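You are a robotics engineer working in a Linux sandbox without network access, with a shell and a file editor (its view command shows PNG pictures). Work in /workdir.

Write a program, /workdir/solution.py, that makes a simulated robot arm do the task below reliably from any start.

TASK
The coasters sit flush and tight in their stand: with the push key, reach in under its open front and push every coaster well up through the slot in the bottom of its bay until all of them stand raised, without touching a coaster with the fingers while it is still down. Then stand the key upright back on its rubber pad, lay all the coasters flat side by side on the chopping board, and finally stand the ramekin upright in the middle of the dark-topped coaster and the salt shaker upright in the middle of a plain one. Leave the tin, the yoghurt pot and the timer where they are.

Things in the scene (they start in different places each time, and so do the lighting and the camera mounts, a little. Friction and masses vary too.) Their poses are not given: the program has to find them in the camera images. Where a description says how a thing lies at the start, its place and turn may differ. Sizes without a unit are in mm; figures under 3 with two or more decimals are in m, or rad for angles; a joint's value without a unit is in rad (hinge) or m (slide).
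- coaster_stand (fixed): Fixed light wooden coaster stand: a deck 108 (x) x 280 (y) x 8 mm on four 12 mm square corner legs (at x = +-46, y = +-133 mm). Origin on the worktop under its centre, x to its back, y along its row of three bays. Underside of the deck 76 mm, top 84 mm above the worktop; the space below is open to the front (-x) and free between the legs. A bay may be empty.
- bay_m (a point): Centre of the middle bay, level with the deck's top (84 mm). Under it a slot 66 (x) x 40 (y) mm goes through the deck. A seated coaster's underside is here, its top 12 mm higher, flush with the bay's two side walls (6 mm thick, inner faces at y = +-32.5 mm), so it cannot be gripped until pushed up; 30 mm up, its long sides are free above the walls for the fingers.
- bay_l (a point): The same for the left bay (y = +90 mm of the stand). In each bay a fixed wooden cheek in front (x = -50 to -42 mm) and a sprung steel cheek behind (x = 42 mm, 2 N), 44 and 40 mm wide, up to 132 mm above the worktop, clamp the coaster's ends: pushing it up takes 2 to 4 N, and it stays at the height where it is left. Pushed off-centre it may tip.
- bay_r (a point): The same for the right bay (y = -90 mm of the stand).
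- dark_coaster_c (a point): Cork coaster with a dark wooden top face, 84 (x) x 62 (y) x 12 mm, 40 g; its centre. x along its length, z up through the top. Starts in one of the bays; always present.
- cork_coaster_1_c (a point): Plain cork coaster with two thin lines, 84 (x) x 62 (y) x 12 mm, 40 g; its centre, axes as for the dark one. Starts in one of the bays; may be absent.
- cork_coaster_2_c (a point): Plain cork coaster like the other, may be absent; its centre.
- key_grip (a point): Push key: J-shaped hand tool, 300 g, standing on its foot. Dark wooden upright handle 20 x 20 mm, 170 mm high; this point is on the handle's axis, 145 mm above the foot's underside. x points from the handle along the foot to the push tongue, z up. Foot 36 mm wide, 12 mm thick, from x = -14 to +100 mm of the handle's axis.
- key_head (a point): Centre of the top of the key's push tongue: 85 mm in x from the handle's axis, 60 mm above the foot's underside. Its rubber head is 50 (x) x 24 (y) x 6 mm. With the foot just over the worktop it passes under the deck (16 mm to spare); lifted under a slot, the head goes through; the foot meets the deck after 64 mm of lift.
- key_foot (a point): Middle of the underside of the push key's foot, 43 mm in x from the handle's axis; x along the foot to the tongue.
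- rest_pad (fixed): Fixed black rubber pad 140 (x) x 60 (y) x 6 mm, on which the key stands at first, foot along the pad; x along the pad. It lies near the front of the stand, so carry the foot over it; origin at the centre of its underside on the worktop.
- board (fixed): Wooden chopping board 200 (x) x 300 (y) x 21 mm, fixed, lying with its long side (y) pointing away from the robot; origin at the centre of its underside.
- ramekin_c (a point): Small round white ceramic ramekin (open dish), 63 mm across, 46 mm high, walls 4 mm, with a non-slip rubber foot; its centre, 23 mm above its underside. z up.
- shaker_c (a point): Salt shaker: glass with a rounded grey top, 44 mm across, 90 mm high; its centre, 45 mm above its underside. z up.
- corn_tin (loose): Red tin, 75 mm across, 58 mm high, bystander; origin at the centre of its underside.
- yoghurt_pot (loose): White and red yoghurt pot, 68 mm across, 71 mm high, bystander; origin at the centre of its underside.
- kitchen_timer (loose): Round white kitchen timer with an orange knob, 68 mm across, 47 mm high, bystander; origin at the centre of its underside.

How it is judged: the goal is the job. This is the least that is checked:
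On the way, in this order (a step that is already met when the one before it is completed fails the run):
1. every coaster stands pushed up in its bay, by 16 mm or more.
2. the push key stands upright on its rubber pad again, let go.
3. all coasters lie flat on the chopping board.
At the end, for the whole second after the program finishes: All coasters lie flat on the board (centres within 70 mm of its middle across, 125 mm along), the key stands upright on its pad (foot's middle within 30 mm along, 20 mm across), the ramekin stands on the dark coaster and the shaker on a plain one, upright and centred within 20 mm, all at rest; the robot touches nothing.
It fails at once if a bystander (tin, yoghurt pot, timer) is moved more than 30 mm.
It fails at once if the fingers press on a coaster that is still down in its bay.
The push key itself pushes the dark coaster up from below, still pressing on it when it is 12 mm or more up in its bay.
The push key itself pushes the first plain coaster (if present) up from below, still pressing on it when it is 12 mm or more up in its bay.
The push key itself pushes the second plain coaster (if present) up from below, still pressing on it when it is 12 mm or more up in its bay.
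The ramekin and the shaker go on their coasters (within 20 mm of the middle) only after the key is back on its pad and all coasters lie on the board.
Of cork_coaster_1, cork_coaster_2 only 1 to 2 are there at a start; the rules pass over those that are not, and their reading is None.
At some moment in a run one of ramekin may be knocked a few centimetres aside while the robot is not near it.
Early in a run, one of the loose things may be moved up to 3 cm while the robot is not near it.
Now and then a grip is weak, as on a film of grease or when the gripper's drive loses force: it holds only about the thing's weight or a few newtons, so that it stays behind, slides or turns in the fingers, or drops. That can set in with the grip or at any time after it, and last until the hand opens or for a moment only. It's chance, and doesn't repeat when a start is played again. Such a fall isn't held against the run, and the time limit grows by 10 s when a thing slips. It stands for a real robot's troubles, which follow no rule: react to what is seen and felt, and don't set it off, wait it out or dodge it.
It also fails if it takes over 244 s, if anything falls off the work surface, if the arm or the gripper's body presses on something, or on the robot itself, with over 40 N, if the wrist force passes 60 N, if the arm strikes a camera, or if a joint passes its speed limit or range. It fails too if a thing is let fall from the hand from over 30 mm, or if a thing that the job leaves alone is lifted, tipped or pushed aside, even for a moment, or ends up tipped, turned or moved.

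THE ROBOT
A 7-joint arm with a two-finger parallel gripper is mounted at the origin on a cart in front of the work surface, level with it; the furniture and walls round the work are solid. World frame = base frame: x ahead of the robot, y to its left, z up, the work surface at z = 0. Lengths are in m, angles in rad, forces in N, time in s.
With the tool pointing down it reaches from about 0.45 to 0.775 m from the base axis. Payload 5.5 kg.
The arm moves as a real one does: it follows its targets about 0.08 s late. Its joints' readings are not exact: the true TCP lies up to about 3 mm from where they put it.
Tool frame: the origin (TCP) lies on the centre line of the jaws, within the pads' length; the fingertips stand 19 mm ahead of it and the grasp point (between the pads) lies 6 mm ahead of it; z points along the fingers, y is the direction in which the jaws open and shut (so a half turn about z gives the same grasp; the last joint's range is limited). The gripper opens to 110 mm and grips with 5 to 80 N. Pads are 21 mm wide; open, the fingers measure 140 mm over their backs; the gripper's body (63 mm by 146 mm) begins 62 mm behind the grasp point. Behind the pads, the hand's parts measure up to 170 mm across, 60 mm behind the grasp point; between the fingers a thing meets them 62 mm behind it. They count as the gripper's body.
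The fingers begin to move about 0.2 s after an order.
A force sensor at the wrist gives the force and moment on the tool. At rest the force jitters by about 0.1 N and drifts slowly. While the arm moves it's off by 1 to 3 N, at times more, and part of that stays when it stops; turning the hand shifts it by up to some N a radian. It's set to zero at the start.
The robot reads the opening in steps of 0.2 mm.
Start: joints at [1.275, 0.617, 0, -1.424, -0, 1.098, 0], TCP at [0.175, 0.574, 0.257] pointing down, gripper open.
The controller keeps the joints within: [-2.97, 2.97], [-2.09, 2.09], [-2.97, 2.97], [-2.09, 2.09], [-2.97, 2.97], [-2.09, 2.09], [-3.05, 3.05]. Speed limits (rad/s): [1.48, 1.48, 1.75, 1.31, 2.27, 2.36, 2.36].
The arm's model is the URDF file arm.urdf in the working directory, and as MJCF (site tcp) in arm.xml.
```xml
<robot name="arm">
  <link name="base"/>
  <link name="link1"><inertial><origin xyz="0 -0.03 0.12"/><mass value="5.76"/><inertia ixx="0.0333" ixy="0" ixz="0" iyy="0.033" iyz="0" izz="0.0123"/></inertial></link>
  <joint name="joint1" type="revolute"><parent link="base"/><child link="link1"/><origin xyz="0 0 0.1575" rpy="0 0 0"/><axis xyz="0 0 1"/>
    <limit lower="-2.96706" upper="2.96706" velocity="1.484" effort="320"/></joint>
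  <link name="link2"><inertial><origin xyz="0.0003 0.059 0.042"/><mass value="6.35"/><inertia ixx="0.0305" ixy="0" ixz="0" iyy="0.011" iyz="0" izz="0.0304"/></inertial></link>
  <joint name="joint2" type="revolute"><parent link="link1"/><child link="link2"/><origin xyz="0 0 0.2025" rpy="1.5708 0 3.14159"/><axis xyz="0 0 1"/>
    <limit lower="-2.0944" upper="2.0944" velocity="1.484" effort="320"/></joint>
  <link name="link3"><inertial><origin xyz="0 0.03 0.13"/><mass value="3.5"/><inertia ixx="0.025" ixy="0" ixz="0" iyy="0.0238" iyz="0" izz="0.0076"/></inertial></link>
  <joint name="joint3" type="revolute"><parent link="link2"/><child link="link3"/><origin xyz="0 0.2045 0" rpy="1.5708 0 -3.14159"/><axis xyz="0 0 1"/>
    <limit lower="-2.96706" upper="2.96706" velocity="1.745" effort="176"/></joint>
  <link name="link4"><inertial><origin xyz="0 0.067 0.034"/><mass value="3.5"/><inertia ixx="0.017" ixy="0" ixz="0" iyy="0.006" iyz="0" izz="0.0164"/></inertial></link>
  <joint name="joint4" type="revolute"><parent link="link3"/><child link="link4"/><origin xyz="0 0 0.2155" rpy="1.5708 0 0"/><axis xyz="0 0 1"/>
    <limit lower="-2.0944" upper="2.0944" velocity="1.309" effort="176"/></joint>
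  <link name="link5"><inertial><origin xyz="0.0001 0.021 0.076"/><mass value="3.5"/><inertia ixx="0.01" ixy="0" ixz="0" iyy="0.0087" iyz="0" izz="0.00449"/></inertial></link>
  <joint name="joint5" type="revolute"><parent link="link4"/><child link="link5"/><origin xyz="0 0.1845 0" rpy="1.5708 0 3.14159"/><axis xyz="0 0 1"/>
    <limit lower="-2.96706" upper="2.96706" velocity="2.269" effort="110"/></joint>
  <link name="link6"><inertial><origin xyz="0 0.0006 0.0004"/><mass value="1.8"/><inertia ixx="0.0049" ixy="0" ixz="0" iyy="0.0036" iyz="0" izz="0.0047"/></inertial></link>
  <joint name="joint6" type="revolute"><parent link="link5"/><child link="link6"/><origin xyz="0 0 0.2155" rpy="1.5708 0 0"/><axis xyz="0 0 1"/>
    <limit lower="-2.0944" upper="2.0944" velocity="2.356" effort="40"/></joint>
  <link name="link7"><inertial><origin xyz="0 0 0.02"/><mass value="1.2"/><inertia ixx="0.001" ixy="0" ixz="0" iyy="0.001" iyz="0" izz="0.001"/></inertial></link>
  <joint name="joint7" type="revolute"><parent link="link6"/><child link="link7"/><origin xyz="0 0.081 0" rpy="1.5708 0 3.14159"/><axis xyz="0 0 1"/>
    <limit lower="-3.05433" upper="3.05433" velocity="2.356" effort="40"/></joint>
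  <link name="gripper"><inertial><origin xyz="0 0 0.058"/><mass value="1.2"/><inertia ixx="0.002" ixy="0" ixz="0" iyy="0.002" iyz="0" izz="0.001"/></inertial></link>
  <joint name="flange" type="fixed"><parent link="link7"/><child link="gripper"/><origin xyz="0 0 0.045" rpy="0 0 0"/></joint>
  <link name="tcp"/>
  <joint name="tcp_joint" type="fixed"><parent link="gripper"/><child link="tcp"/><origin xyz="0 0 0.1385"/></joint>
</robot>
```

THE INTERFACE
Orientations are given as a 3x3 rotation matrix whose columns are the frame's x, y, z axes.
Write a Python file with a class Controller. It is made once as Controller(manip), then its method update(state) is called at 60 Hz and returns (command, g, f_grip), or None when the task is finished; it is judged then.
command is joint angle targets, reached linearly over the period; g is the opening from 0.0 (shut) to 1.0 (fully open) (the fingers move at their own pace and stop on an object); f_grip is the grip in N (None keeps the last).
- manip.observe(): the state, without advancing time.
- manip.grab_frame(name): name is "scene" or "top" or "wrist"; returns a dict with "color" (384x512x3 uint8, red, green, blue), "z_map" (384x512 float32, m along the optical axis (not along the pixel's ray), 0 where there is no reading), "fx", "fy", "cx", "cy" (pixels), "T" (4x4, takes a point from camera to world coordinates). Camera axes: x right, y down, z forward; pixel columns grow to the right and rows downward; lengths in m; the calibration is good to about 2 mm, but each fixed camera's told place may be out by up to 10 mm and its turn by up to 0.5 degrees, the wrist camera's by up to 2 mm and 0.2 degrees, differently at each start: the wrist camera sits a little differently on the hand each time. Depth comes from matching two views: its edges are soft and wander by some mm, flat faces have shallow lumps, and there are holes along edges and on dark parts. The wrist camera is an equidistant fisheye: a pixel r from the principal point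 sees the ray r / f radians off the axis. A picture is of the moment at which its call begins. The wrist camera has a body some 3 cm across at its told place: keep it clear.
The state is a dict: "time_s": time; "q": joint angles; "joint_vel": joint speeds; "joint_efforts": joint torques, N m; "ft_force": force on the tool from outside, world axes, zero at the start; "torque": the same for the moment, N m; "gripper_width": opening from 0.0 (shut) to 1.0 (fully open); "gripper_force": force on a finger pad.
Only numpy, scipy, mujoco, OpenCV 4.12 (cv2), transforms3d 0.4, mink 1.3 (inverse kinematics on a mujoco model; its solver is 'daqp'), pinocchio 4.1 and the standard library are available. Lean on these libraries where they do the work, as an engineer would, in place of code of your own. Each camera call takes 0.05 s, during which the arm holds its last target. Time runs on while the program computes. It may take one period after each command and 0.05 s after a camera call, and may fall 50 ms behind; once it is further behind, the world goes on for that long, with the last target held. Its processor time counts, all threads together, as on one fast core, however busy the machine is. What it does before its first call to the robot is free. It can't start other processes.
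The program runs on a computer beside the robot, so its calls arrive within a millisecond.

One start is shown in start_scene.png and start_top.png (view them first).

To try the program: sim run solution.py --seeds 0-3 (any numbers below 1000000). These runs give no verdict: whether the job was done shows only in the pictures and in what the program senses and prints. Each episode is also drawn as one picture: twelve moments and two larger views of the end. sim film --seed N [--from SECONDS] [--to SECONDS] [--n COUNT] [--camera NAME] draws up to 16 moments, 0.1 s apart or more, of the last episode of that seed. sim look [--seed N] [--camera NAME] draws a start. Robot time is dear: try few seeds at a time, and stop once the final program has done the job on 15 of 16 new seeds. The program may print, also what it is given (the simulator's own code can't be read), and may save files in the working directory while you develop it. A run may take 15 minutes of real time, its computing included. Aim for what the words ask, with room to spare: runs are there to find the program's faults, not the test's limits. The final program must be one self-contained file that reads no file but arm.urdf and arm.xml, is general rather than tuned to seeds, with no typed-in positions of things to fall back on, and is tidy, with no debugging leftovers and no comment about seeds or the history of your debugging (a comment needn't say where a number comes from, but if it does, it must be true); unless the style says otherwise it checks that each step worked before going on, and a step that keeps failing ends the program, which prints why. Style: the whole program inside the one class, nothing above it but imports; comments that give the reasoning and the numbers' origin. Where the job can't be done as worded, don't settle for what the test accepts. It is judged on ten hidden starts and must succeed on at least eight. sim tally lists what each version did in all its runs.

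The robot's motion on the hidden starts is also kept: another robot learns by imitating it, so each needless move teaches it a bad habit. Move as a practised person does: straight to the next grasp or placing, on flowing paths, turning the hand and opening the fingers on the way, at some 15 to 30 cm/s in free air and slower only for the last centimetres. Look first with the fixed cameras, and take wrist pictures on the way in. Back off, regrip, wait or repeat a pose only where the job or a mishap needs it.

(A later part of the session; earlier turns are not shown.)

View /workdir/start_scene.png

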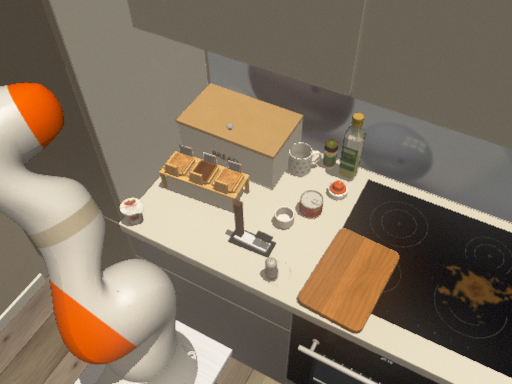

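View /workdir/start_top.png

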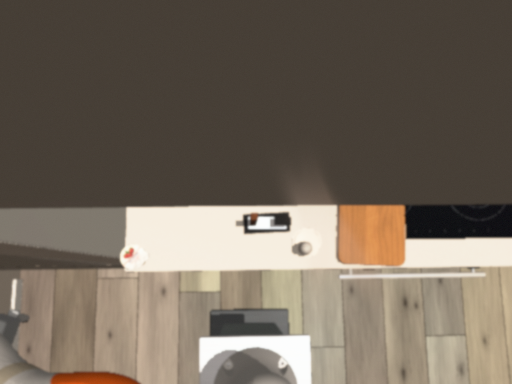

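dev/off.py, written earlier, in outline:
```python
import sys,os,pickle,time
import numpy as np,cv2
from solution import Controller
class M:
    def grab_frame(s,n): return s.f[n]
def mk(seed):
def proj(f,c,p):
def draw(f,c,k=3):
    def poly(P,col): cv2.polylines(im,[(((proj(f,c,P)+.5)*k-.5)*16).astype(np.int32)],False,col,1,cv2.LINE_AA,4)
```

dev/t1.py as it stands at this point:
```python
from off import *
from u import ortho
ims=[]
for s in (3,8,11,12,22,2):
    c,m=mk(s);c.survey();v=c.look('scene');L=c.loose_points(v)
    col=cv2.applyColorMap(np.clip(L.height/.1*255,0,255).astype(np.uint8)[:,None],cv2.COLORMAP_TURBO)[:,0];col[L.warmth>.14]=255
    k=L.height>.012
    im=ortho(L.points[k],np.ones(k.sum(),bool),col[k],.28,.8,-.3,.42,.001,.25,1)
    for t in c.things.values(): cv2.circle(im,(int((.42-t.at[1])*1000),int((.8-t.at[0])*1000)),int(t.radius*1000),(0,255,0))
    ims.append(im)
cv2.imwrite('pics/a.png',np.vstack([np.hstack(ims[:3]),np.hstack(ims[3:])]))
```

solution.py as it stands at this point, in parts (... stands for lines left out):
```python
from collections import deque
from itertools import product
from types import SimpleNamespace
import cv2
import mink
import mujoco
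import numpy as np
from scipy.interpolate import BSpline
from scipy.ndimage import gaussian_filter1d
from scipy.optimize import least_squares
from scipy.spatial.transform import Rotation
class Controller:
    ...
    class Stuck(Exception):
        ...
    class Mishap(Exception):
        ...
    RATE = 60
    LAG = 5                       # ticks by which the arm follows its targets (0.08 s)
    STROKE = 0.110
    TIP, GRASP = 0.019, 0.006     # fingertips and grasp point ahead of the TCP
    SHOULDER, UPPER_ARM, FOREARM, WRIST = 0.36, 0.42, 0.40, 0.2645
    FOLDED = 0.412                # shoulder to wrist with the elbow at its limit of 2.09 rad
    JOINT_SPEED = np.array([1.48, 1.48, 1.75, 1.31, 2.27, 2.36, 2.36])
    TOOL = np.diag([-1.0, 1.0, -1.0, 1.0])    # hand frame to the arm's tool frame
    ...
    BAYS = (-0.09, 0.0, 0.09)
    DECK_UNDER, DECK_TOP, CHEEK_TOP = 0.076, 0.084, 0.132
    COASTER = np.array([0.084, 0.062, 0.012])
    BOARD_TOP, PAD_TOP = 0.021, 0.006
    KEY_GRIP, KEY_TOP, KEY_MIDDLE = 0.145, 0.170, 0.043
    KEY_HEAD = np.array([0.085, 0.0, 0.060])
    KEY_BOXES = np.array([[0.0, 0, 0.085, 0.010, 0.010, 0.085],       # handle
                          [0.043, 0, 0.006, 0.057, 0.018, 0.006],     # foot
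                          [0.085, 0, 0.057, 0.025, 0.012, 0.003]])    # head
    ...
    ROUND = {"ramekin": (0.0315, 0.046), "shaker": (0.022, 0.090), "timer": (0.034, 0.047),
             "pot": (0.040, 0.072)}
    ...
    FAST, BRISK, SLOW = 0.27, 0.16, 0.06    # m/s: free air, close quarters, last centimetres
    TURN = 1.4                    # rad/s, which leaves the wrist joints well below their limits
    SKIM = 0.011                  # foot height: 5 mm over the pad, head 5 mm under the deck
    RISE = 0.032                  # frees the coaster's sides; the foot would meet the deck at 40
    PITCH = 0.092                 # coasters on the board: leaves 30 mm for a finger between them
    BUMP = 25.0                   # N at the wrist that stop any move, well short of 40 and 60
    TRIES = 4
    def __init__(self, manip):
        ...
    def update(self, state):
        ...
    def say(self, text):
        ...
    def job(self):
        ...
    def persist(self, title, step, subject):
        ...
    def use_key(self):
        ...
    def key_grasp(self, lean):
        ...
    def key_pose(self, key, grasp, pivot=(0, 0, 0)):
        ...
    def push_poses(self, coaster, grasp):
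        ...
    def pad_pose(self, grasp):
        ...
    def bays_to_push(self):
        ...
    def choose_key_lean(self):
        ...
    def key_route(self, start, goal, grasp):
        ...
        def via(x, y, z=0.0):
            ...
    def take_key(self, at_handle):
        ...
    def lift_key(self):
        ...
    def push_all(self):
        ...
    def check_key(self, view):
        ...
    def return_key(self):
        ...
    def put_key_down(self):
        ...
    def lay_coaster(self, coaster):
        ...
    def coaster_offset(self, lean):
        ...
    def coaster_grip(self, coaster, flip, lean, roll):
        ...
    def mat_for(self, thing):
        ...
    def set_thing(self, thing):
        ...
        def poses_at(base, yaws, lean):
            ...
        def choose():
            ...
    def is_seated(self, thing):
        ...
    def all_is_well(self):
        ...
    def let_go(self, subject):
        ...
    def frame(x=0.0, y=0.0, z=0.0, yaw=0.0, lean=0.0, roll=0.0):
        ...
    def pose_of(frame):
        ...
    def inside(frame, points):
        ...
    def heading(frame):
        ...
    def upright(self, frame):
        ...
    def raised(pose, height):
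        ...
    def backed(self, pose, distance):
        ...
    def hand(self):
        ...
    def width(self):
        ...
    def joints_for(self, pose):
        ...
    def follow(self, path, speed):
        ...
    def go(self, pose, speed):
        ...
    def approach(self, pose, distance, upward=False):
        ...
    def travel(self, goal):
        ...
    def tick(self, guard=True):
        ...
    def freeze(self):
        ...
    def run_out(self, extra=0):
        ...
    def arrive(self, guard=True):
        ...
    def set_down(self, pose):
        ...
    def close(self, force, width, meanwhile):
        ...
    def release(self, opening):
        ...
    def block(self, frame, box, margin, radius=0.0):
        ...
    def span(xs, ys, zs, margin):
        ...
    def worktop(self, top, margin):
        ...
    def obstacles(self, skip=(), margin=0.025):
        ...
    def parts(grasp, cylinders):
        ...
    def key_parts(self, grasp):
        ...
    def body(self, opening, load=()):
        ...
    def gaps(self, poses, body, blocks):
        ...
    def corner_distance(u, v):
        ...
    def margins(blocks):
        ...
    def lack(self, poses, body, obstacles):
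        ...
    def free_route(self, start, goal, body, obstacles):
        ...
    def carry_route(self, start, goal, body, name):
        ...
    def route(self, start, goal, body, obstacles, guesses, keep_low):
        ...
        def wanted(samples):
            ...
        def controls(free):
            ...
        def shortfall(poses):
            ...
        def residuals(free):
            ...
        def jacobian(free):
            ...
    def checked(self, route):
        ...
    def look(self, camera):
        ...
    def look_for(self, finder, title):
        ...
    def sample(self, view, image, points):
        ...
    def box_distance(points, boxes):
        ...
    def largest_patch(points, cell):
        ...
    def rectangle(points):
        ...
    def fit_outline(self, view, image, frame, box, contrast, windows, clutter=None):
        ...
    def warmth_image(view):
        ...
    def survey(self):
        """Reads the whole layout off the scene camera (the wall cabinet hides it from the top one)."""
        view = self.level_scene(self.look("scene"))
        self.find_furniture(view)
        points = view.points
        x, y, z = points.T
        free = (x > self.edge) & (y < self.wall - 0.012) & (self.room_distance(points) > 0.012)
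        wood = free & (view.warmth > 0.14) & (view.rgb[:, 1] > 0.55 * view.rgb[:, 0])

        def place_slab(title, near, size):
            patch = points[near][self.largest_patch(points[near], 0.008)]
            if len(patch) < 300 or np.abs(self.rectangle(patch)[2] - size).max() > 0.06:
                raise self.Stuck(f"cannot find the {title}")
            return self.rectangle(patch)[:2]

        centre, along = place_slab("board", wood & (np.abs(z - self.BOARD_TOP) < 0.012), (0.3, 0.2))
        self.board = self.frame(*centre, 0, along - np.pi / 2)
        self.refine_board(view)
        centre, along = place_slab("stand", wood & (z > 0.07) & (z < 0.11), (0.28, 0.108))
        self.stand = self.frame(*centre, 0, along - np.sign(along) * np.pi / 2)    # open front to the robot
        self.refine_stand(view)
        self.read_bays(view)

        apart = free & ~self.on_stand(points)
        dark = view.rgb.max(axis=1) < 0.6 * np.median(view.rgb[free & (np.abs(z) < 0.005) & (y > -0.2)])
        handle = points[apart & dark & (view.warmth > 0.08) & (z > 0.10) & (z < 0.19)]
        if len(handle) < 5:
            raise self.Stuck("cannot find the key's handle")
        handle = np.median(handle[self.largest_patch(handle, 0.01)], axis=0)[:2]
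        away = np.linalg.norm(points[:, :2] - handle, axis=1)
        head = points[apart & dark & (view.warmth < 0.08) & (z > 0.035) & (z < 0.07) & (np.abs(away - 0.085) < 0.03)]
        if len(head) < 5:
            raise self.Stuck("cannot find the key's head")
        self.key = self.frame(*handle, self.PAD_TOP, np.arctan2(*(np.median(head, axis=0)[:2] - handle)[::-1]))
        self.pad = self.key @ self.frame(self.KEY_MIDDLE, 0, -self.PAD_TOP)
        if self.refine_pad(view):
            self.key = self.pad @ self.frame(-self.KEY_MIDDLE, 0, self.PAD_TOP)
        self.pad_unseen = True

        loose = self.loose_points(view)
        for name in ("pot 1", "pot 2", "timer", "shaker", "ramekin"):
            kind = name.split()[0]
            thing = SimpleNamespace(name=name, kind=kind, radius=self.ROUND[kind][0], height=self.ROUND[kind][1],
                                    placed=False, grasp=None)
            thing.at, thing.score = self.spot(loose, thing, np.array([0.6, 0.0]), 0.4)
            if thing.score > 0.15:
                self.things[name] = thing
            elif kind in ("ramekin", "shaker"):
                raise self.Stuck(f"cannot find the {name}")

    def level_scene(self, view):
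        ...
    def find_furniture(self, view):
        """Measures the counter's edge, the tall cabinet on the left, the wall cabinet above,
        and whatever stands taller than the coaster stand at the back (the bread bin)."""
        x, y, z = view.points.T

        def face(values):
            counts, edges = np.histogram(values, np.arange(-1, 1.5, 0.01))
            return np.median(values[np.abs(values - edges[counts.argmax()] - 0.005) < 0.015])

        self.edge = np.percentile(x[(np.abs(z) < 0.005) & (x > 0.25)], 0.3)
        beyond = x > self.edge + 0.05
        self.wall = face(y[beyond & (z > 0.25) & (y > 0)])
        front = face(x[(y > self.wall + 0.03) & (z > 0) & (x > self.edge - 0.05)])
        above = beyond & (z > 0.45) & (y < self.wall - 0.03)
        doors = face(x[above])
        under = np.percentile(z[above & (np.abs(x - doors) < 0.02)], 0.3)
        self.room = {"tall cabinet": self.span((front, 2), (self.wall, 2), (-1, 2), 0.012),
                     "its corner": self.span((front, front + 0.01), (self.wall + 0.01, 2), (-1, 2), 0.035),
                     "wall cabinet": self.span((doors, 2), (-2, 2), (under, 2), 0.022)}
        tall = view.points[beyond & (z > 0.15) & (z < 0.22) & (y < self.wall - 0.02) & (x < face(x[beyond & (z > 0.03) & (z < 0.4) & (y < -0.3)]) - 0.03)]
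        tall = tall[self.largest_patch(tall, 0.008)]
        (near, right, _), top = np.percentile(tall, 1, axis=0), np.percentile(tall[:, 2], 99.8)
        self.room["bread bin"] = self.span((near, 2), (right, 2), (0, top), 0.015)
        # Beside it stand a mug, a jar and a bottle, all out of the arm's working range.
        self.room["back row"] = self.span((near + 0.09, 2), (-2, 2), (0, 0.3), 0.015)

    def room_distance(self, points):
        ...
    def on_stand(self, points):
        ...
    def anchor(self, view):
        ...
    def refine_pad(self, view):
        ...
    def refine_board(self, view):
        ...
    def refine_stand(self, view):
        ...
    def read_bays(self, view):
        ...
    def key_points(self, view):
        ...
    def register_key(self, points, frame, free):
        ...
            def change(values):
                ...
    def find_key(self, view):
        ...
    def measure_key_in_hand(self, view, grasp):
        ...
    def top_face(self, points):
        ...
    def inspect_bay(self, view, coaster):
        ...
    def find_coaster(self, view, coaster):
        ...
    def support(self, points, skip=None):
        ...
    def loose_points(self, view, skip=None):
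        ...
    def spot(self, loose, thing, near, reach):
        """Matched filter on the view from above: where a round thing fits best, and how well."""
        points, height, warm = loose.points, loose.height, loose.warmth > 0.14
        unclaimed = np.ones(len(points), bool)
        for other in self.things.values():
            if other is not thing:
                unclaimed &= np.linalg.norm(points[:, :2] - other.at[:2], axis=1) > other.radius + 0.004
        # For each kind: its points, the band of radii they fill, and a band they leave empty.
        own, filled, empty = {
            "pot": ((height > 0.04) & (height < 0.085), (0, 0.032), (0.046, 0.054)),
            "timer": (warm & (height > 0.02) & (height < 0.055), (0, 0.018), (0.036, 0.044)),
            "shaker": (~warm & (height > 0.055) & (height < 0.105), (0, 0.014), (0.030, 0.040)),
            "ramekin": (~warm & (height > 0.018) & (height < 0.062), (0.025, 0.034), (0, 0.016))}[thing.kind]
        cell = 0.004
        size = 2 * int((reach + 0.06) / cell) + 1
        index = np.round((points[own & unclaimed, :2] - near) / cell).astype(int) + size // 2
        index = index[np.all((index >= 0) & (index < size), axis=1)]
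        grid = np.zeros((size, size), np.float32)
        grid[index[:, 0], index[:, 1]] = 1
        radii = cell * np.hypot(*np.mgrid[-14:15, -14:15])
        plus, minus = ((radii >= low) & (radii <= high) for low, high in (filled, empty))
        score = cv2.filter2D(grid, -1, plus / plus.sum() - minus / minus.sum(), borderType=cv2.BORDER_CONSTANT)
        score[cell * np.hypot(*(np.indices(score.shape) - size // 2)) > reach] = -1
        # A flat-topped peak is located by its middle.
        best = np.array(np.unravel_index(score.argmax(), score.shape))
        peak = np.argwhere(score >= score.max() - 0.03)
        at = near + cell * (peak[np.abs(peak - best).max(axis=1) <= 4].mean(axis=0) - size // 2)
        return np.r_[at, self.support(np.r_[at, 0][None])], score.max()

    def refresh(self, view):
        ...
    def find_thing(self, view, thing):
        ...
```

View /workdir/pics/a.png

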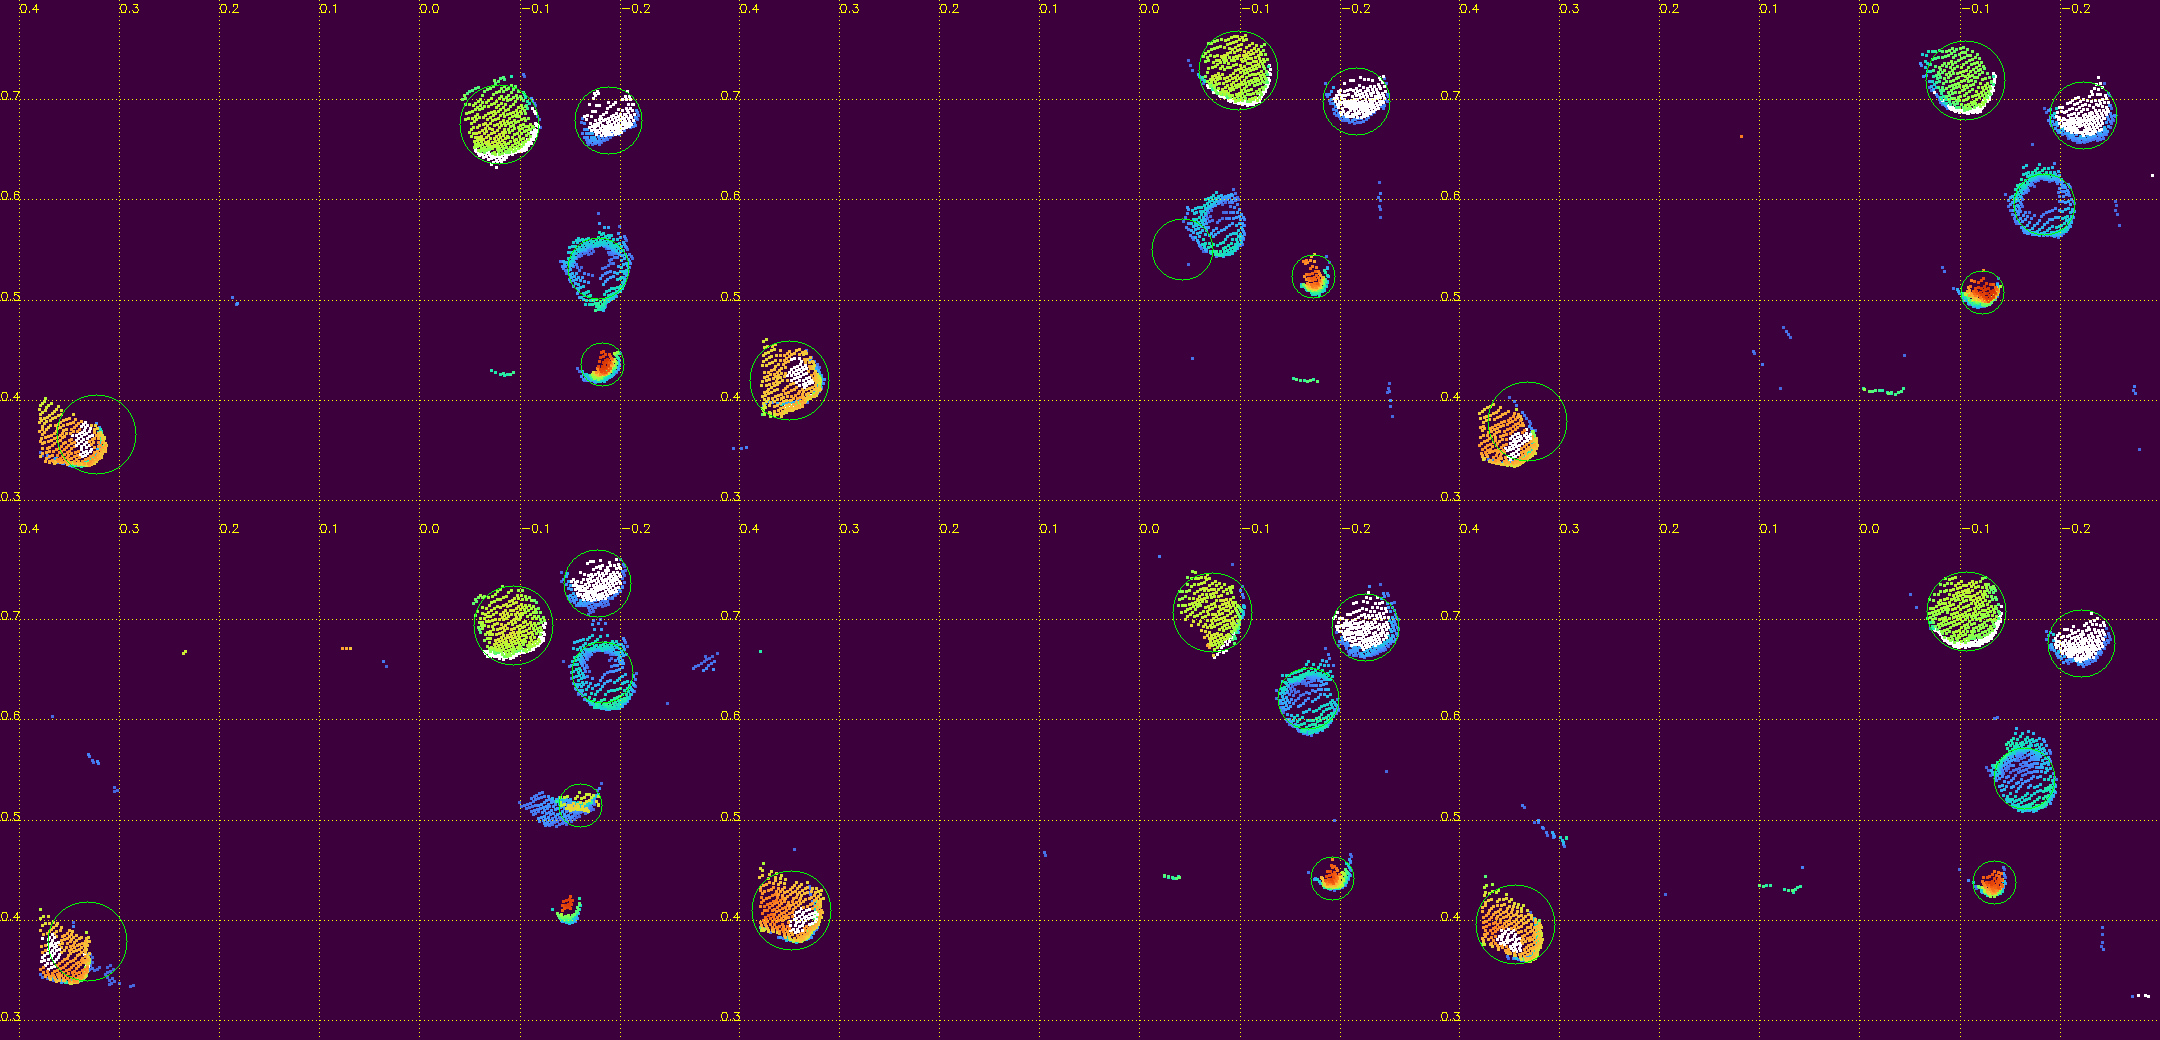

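```bash
cd /workdir; python3 - <<'E'
s=open('solution.py').read()
def rep(a,b):
    global s
    assert s.count(a)==1,a
    s=s.replace(a,b)
i=s.index("        away = np.linalg.norm(points[:, :2] - handle");j=s.index("        self.pad = self.key @ self.frame(self.KEY_MIDDLE, 0, -self.PAD_TOP)")
s=s[:i]+'''        # Black rubber gives little depth, so the foot's direction is read from colour: it is the
        # one that puts the head and the pad's rim on black. The stand may hide all but the head.
        rubber = np.array([[x, y, 0.060] for x in np.linspace(0.07, 0.1, 5) for y in (-0.006, 0, 0.006)]
                          + [[x, y, 0.0] for x in np.linspace(0.02, 0.1, 6) for y in (-0.024, 0.024)])
        keys = [self.frame(*handle, self.PAD_TOP, yaw) for yaw in np.radians(np.arange(-180, 180, 3))]
        spots = np.array([rubber @ key[:3, :3].T + key[:3, 3] for key in keys])
        shade = self.sample(view, np.log(10.0 + view.color.max(axis=2)), spots).mean(axis=1)
        self.key = keys[np.nanargmin(shade)]
'''+s[j:]
rep("np.array([0.6, 0.0]), 0.4)","np.array([0.55, 0.05]), 0.45)")
rep("(0.025, 0.034), (0, 0.016))","(0.024, 0.033), (0.044, 0.052))")
rep("        under = np.percentile(z[above & (np.abs(x - doors) < 0.02)], 0.3)\n","        # Depth is missing over the last few pixels of the doors, which is some 15 mm.\n        under = np.percentile(z[above & (np.abs(x - doors) < 0.02)], 0.3) - 0.015\n")
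rep("if thing.score > 0.15:","if thing.score > 0.25:")
open('solution.py','w').write(s)
E
cd dev; cat > t2.py <<'E'
from off import *
ims=[]
for s in range(24):
    c,m=mk(s);t=time.time()
    try:c.survey()
    except c.Stuck as e: print(s,e);continue
    t1=time.time();ims.append(draw(m.f['scene'],c,2)[260:660,220:820])
    l=c.choose_key_lean();t2=time.time()
    g=c.key_grasp(l);b=c.bays_to_push();home=c.pad_pose(g)
    rs=[c.key_route(home,c.push_poses(b[0],g)[0],g),c.key_route(c.push_poses(b[-1],g)[0],home,g)];t3=time.time()
    r=c.free_route(c.end,c.backed(home,.065),c.body(.11),c.obstacles());t4=time.time()
    print(s,np.round([t1-t,t2-t1,t3-t2,t4-t3],2),c.pose_of(c.key)[[0,1,3]],[round(float(v.score),2) for k,v in c.things.items()],round(c.room['wall cabinet'][5],3),'lean',np.degrees(l).round(),'roll',np.degrees([home[5],c.push_poses(c.coasters[-1],g)[0][5]]).round(),[(bool(r.clear),round(float(r.lack),4),round(float(r.path[:,2].max()),3)) for r in rs+[r]])
    im=np.full((500,640,3),255,np.uint8);px=lambda p:np.int32(np.c_[(.42-p[:,1])*900,(.76-p[:,0])*900])
    for n,o in c.obstacles().items():
        if n in('worktop','wall cabinet'):continue
        C=np.array([[1,1],[1,-1],[-1,-1],[-1,1]])*o[3:5];F=c.frame(o[0],o[1],0,o[2])
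        if o[7]>0: cv2.circle(im,px(o[None,:2])[0],int(o[7]*900),(0,0,0),2)
        else: cv2.polylines(im,[px(C@F[:2,:2].T+o[:2])],True,(0,0,0),2)
    cv2.line(im,(0,int((.76-c.edge)*900)),(640,int((.76-c.edge)*900)),(128,128,128))
    for rr,col in zip(rs,((255,0,0),(0,0,255))):
        for p in rr.path[::8]:
            F=c.frame(*p)@g;C=np.array([[-.014,.018],[.11,.018],[.11,-.018],[-.014,-.018]])
            cv2.polylines(im,[px(C@F[:2,:2].T+F[:2,3])],True,col if F[2,3]<.016 else (0,180,0))
    cv2.polylines(im,[px(r.path)],False,(255,0,255));cv2.putText(im,str(s),(30,40),0,1,(0,0,0),2)
    ims[-1]=(ims[-1],cv2.resize(im,None,fx=.75,fy=.75,interpolation=cv2.INTER_AREA))
cv2.imwrite(f'pics/a.png',np.vstack([np.hstack([x[0] for x in ims[12+i*3:12+i*3+3]]) for i in range(4)]))
cv2.imwrite(f'pics/b.png',np.vstack([np.hstack([x[1] for x in ims[i*4:i*4+4]]) for i in range(6)]))
E
python3 t2.py
```

View /workdir/pics/a.png

View /workdir/pics/b.png

```text
0 [0.3  0.94 0.19 0.05] [ 0.4756 -0.0072 -1.6514] [0.86, 0.81, 0.95, 0.7, 0.86] 0.554 lean 30.0 roll [0. 3.] [(True, 0.0006, 0.161), (True, 0.0013, 0.161), (True, 0.0045, 0.274)]
1 [0.25 1.12 0.33 0.07] [ 0.5354  0.1492 -1.4137] [0.83, 0.8, 0.88, 0.86, 0.86] 0.556 lean 38.0 roll [0. 0.] [(True, 0.0027, 0.163), (True, 0.0036, 0.164), (True, 0.0057, 0.27)]
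2 [0.3  0.05 0.04 0.04] [ 0.4119  0.1559 -1.5121] [0.88, 0.74, 0.9, 0.76, 0.74] 0.556 lean 0.0 roll [0. 0.] [(True, 0.0, 0.162), (True, 0.0001, 0.162), (True, 0.0028, 0.275)]
3 [0.26 0.07 0.07 0.07] [ 0.4345  0.0093 -1.6152] [0.87, 0.74, 0.78, 0.68, 0.79] 0.553 lean 0.0 roll [0. 0.] [(True, 0.0005, 0.162), (True, 0.0, 0.162), (True, 0.004, 0.292)]
4 [0.26 0.1  0.1  0.02] [ 0.4064  0.1167 -1.4775] [0.89, 0.82, 0.87, 0.59, 0.85] 0.557 lean 0.0 roll [0. 0.] [(True, 0.0004, 0.162), (True, 0.0002, 0.162), (True, 0.0029, 0.275)]
5 [0.26 0.13 0.13 0.07] [ 0.4656 -0.0054 -1.5243] [0.86, 0.74, 0.87, 0.73, 0.89] 0.557 lean 0.0 roll [0. 0.] [(True, 0.0005, 0.162), (True, 0.0007, 0.162), (True, 0.0036, 0.286)]
6 [0.25 0.03 0.02 0.02] [ 0.4427  0.1591 -1.5884] [0.83, 0.79, 0.93, 0.7, 0.88] 0.556 lean 0.0 roll [0. 0.] [(True, 0.0, 0.162), (True, 0.0, 0.162), (True, 0.003, 0.275)]
7 [0.26 0.08 0.08 0.02] [ 0.4342  0.1249 -1.5505] [0.87, 0.79, 0.94, 0.73, 0.79] 0.552 lean 0.0 roll [0. 3.] [(True, 0.0004, 0.162), (True, 0.0005, 0.162), (True, 0.003, 0.275)]
8 [0.26 0.64 0.15 0.05] [ 0.4321 -0.083  -1.6378] [0.86, 0.81, 0.86, 0.76, 0.57] 0.556 lean 38.0 roll [ 0. -0.] [(True, 0.0006, 0.161), (True, 0.002, 0.161), (True, 0.0045, 0.273)]
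9 [0.26 0.04 0.04 0.06] [ 0.4303  0.1133 -1.6106] [0.93, 0.83, 0.9, 0.84, 0.75] 0.553 lean 0.0 roll [0. 0.] [(True, 0.0, 0.162), (True, 0.0002, 0.162), (True, 0.0033, 0.276)]
10 [0.28 0.18 0.16 0.07] [ 0.4288  0.0378 -1.6126] [0.79, 0.76, 0.84, 0.84, 0.77] 0.555 lean 0.0 roll [0. 0.] [(True, 0.0005, 0.163), (True, 0.0007, 0.162), (True, 0.004, 0.285)]
11 [0.26 0.1  0.1  0.06] [ 0.4117  0.0446 -1.5975] [0.76, 0.74, 0.97, 0.86, 0.75] 0.557 lean 0.0 roll [-1.  0.] [(True, 0.0003, 0.162), (True, 0.0, 0.162), (True, 0.0034, 0.288)]
12 [0.27 0.16 0.15 0.06] [ 0.4965 -0.0741 -1.4837] [0.87, 0.73, 0.9, 0.59, 0.71] 0.559 lean 0.0 roll [0. 0.] [(True, 0.0008, 0.162), (True, 0.0008, 0.162), (True, 0.0047, 0.295)]
13 [0.26 0.08 0.07 0.06] [ 0.4061  0.0076 -1.4873] [0.82, 0.74, 0.91, 0.81, 0.8] 0.553 lean 0.0 roll [-2.  0.] [(True, 0.0005, 0.162), (True, 0.0004, 0.162), (True, 0.004, 0.296)]
14 [0.25 0.06 0.05 0.06] [ 0.4212  0.1033 -1.5532] [0.85, 0.77, 0.94, 0.86, 0.86] 0.553 lean 0.0 roll [0. 0.] [(True, 0.0003, 0.162), (True, 0.0, 0.162), (True, 0.0034, 0.279)]
15 [0.25 0.05 0.05 0.06] [ 0.4443  0.0702 -1.6248] [0.88, 0.72, 0.88, 0.84, 0.8] 0.555 lean 0.0 roll [0. 0.] [(True, 0.0, 0.162), (True, 0.0001, 0.162), (True, 0.0032, 0.279)]
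16 [0.25 0.14 0.13 0.06] [ 0.5217 -0.0879 -1.5008] [0.79, 0.69, 0.89, 0.76, 0.75] 0.556 lean 0.0 roll [0. 2.] [(True, 0.0013, 0.162), (True, 0.0011, 0.162), (True, 0.0041, 0.288)]
17 [0.24 0.03 0.02 0.02] [ 0.4089  0.142  -1.5289] [0.87, 0.84, 0.93, 0.89, 0.62] 0.555 lean 0.0 roll [0. 0.] [(True, 0.0, 0.162), (True, 0.0, 0.162), (True, 0.0025, 0.275)]
18 [0.25 0.05 0.05 0.06] [ 0.4517  0.0552 -1.5434] [0.87, 0.77, 0.84, 0.86, 0.87] 0.552 lean 0.0 roll [0. 0.] [(True, 0.0, 0.162), (True, 0.0003, 0.162), (True, 0.0033, 0.286)]
19 [0.25 0.04 0.04 0.06] [ 0.429   0.0455 -1.5366] [0.9, 0.78, 0.72, 0.54, 0.75] 0.556 lean 0.0 roll [0. 0.] [(True, 0.0004, 0.162), (True, 0.0, 0.162), (True, 0.0035, 0.288)]
20 [0.25 0.48 0.13 0.06] [ 0.4105 -0.0621 -1.5975] [0.85, 0.79, 1.0, 0.92, 0.76] 0.557 lean 30.0 roll [0. 0.] [(True, 0.0006, 0.161), (True, 0.0011, 0.161), (True, 0.0039, 0.281)]
21 [0.25 0.03 0.02 0.05] [ 0.4516  0.1022 -1.6208] [0.83, 0.8, 0.9, 1.0, 0.77] 0.558 lean 0.0 roll [0. 0.] [(True, 0.0, 0.162), (True, 0.0, 0.162), (True, 0.0033, 0.273)]
22 [0.27 0.04 0.03 0.06] [ 0.4521  0.0497 -1.5709] [0.81, 0.74, 0.92, 0.65, 0.68] 0.558 lean 0.0 roll [0. 0.] [(True, 0.0, 0.162), (True, 0.0, 0.162), (True, 0.0031, 0.293)]
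23 [0.29 0.03 0.02 0.02] [ 0.4381  0.1938 -1.5351] [0.84, 0.53, 0.94, 0.73, 0.51] 0.56 lean 0.0 roll [0. 0.] [(True, 0.0, 0.162), (True, 0.0, 0.162), (True, 0.0028, 0.275)]
```

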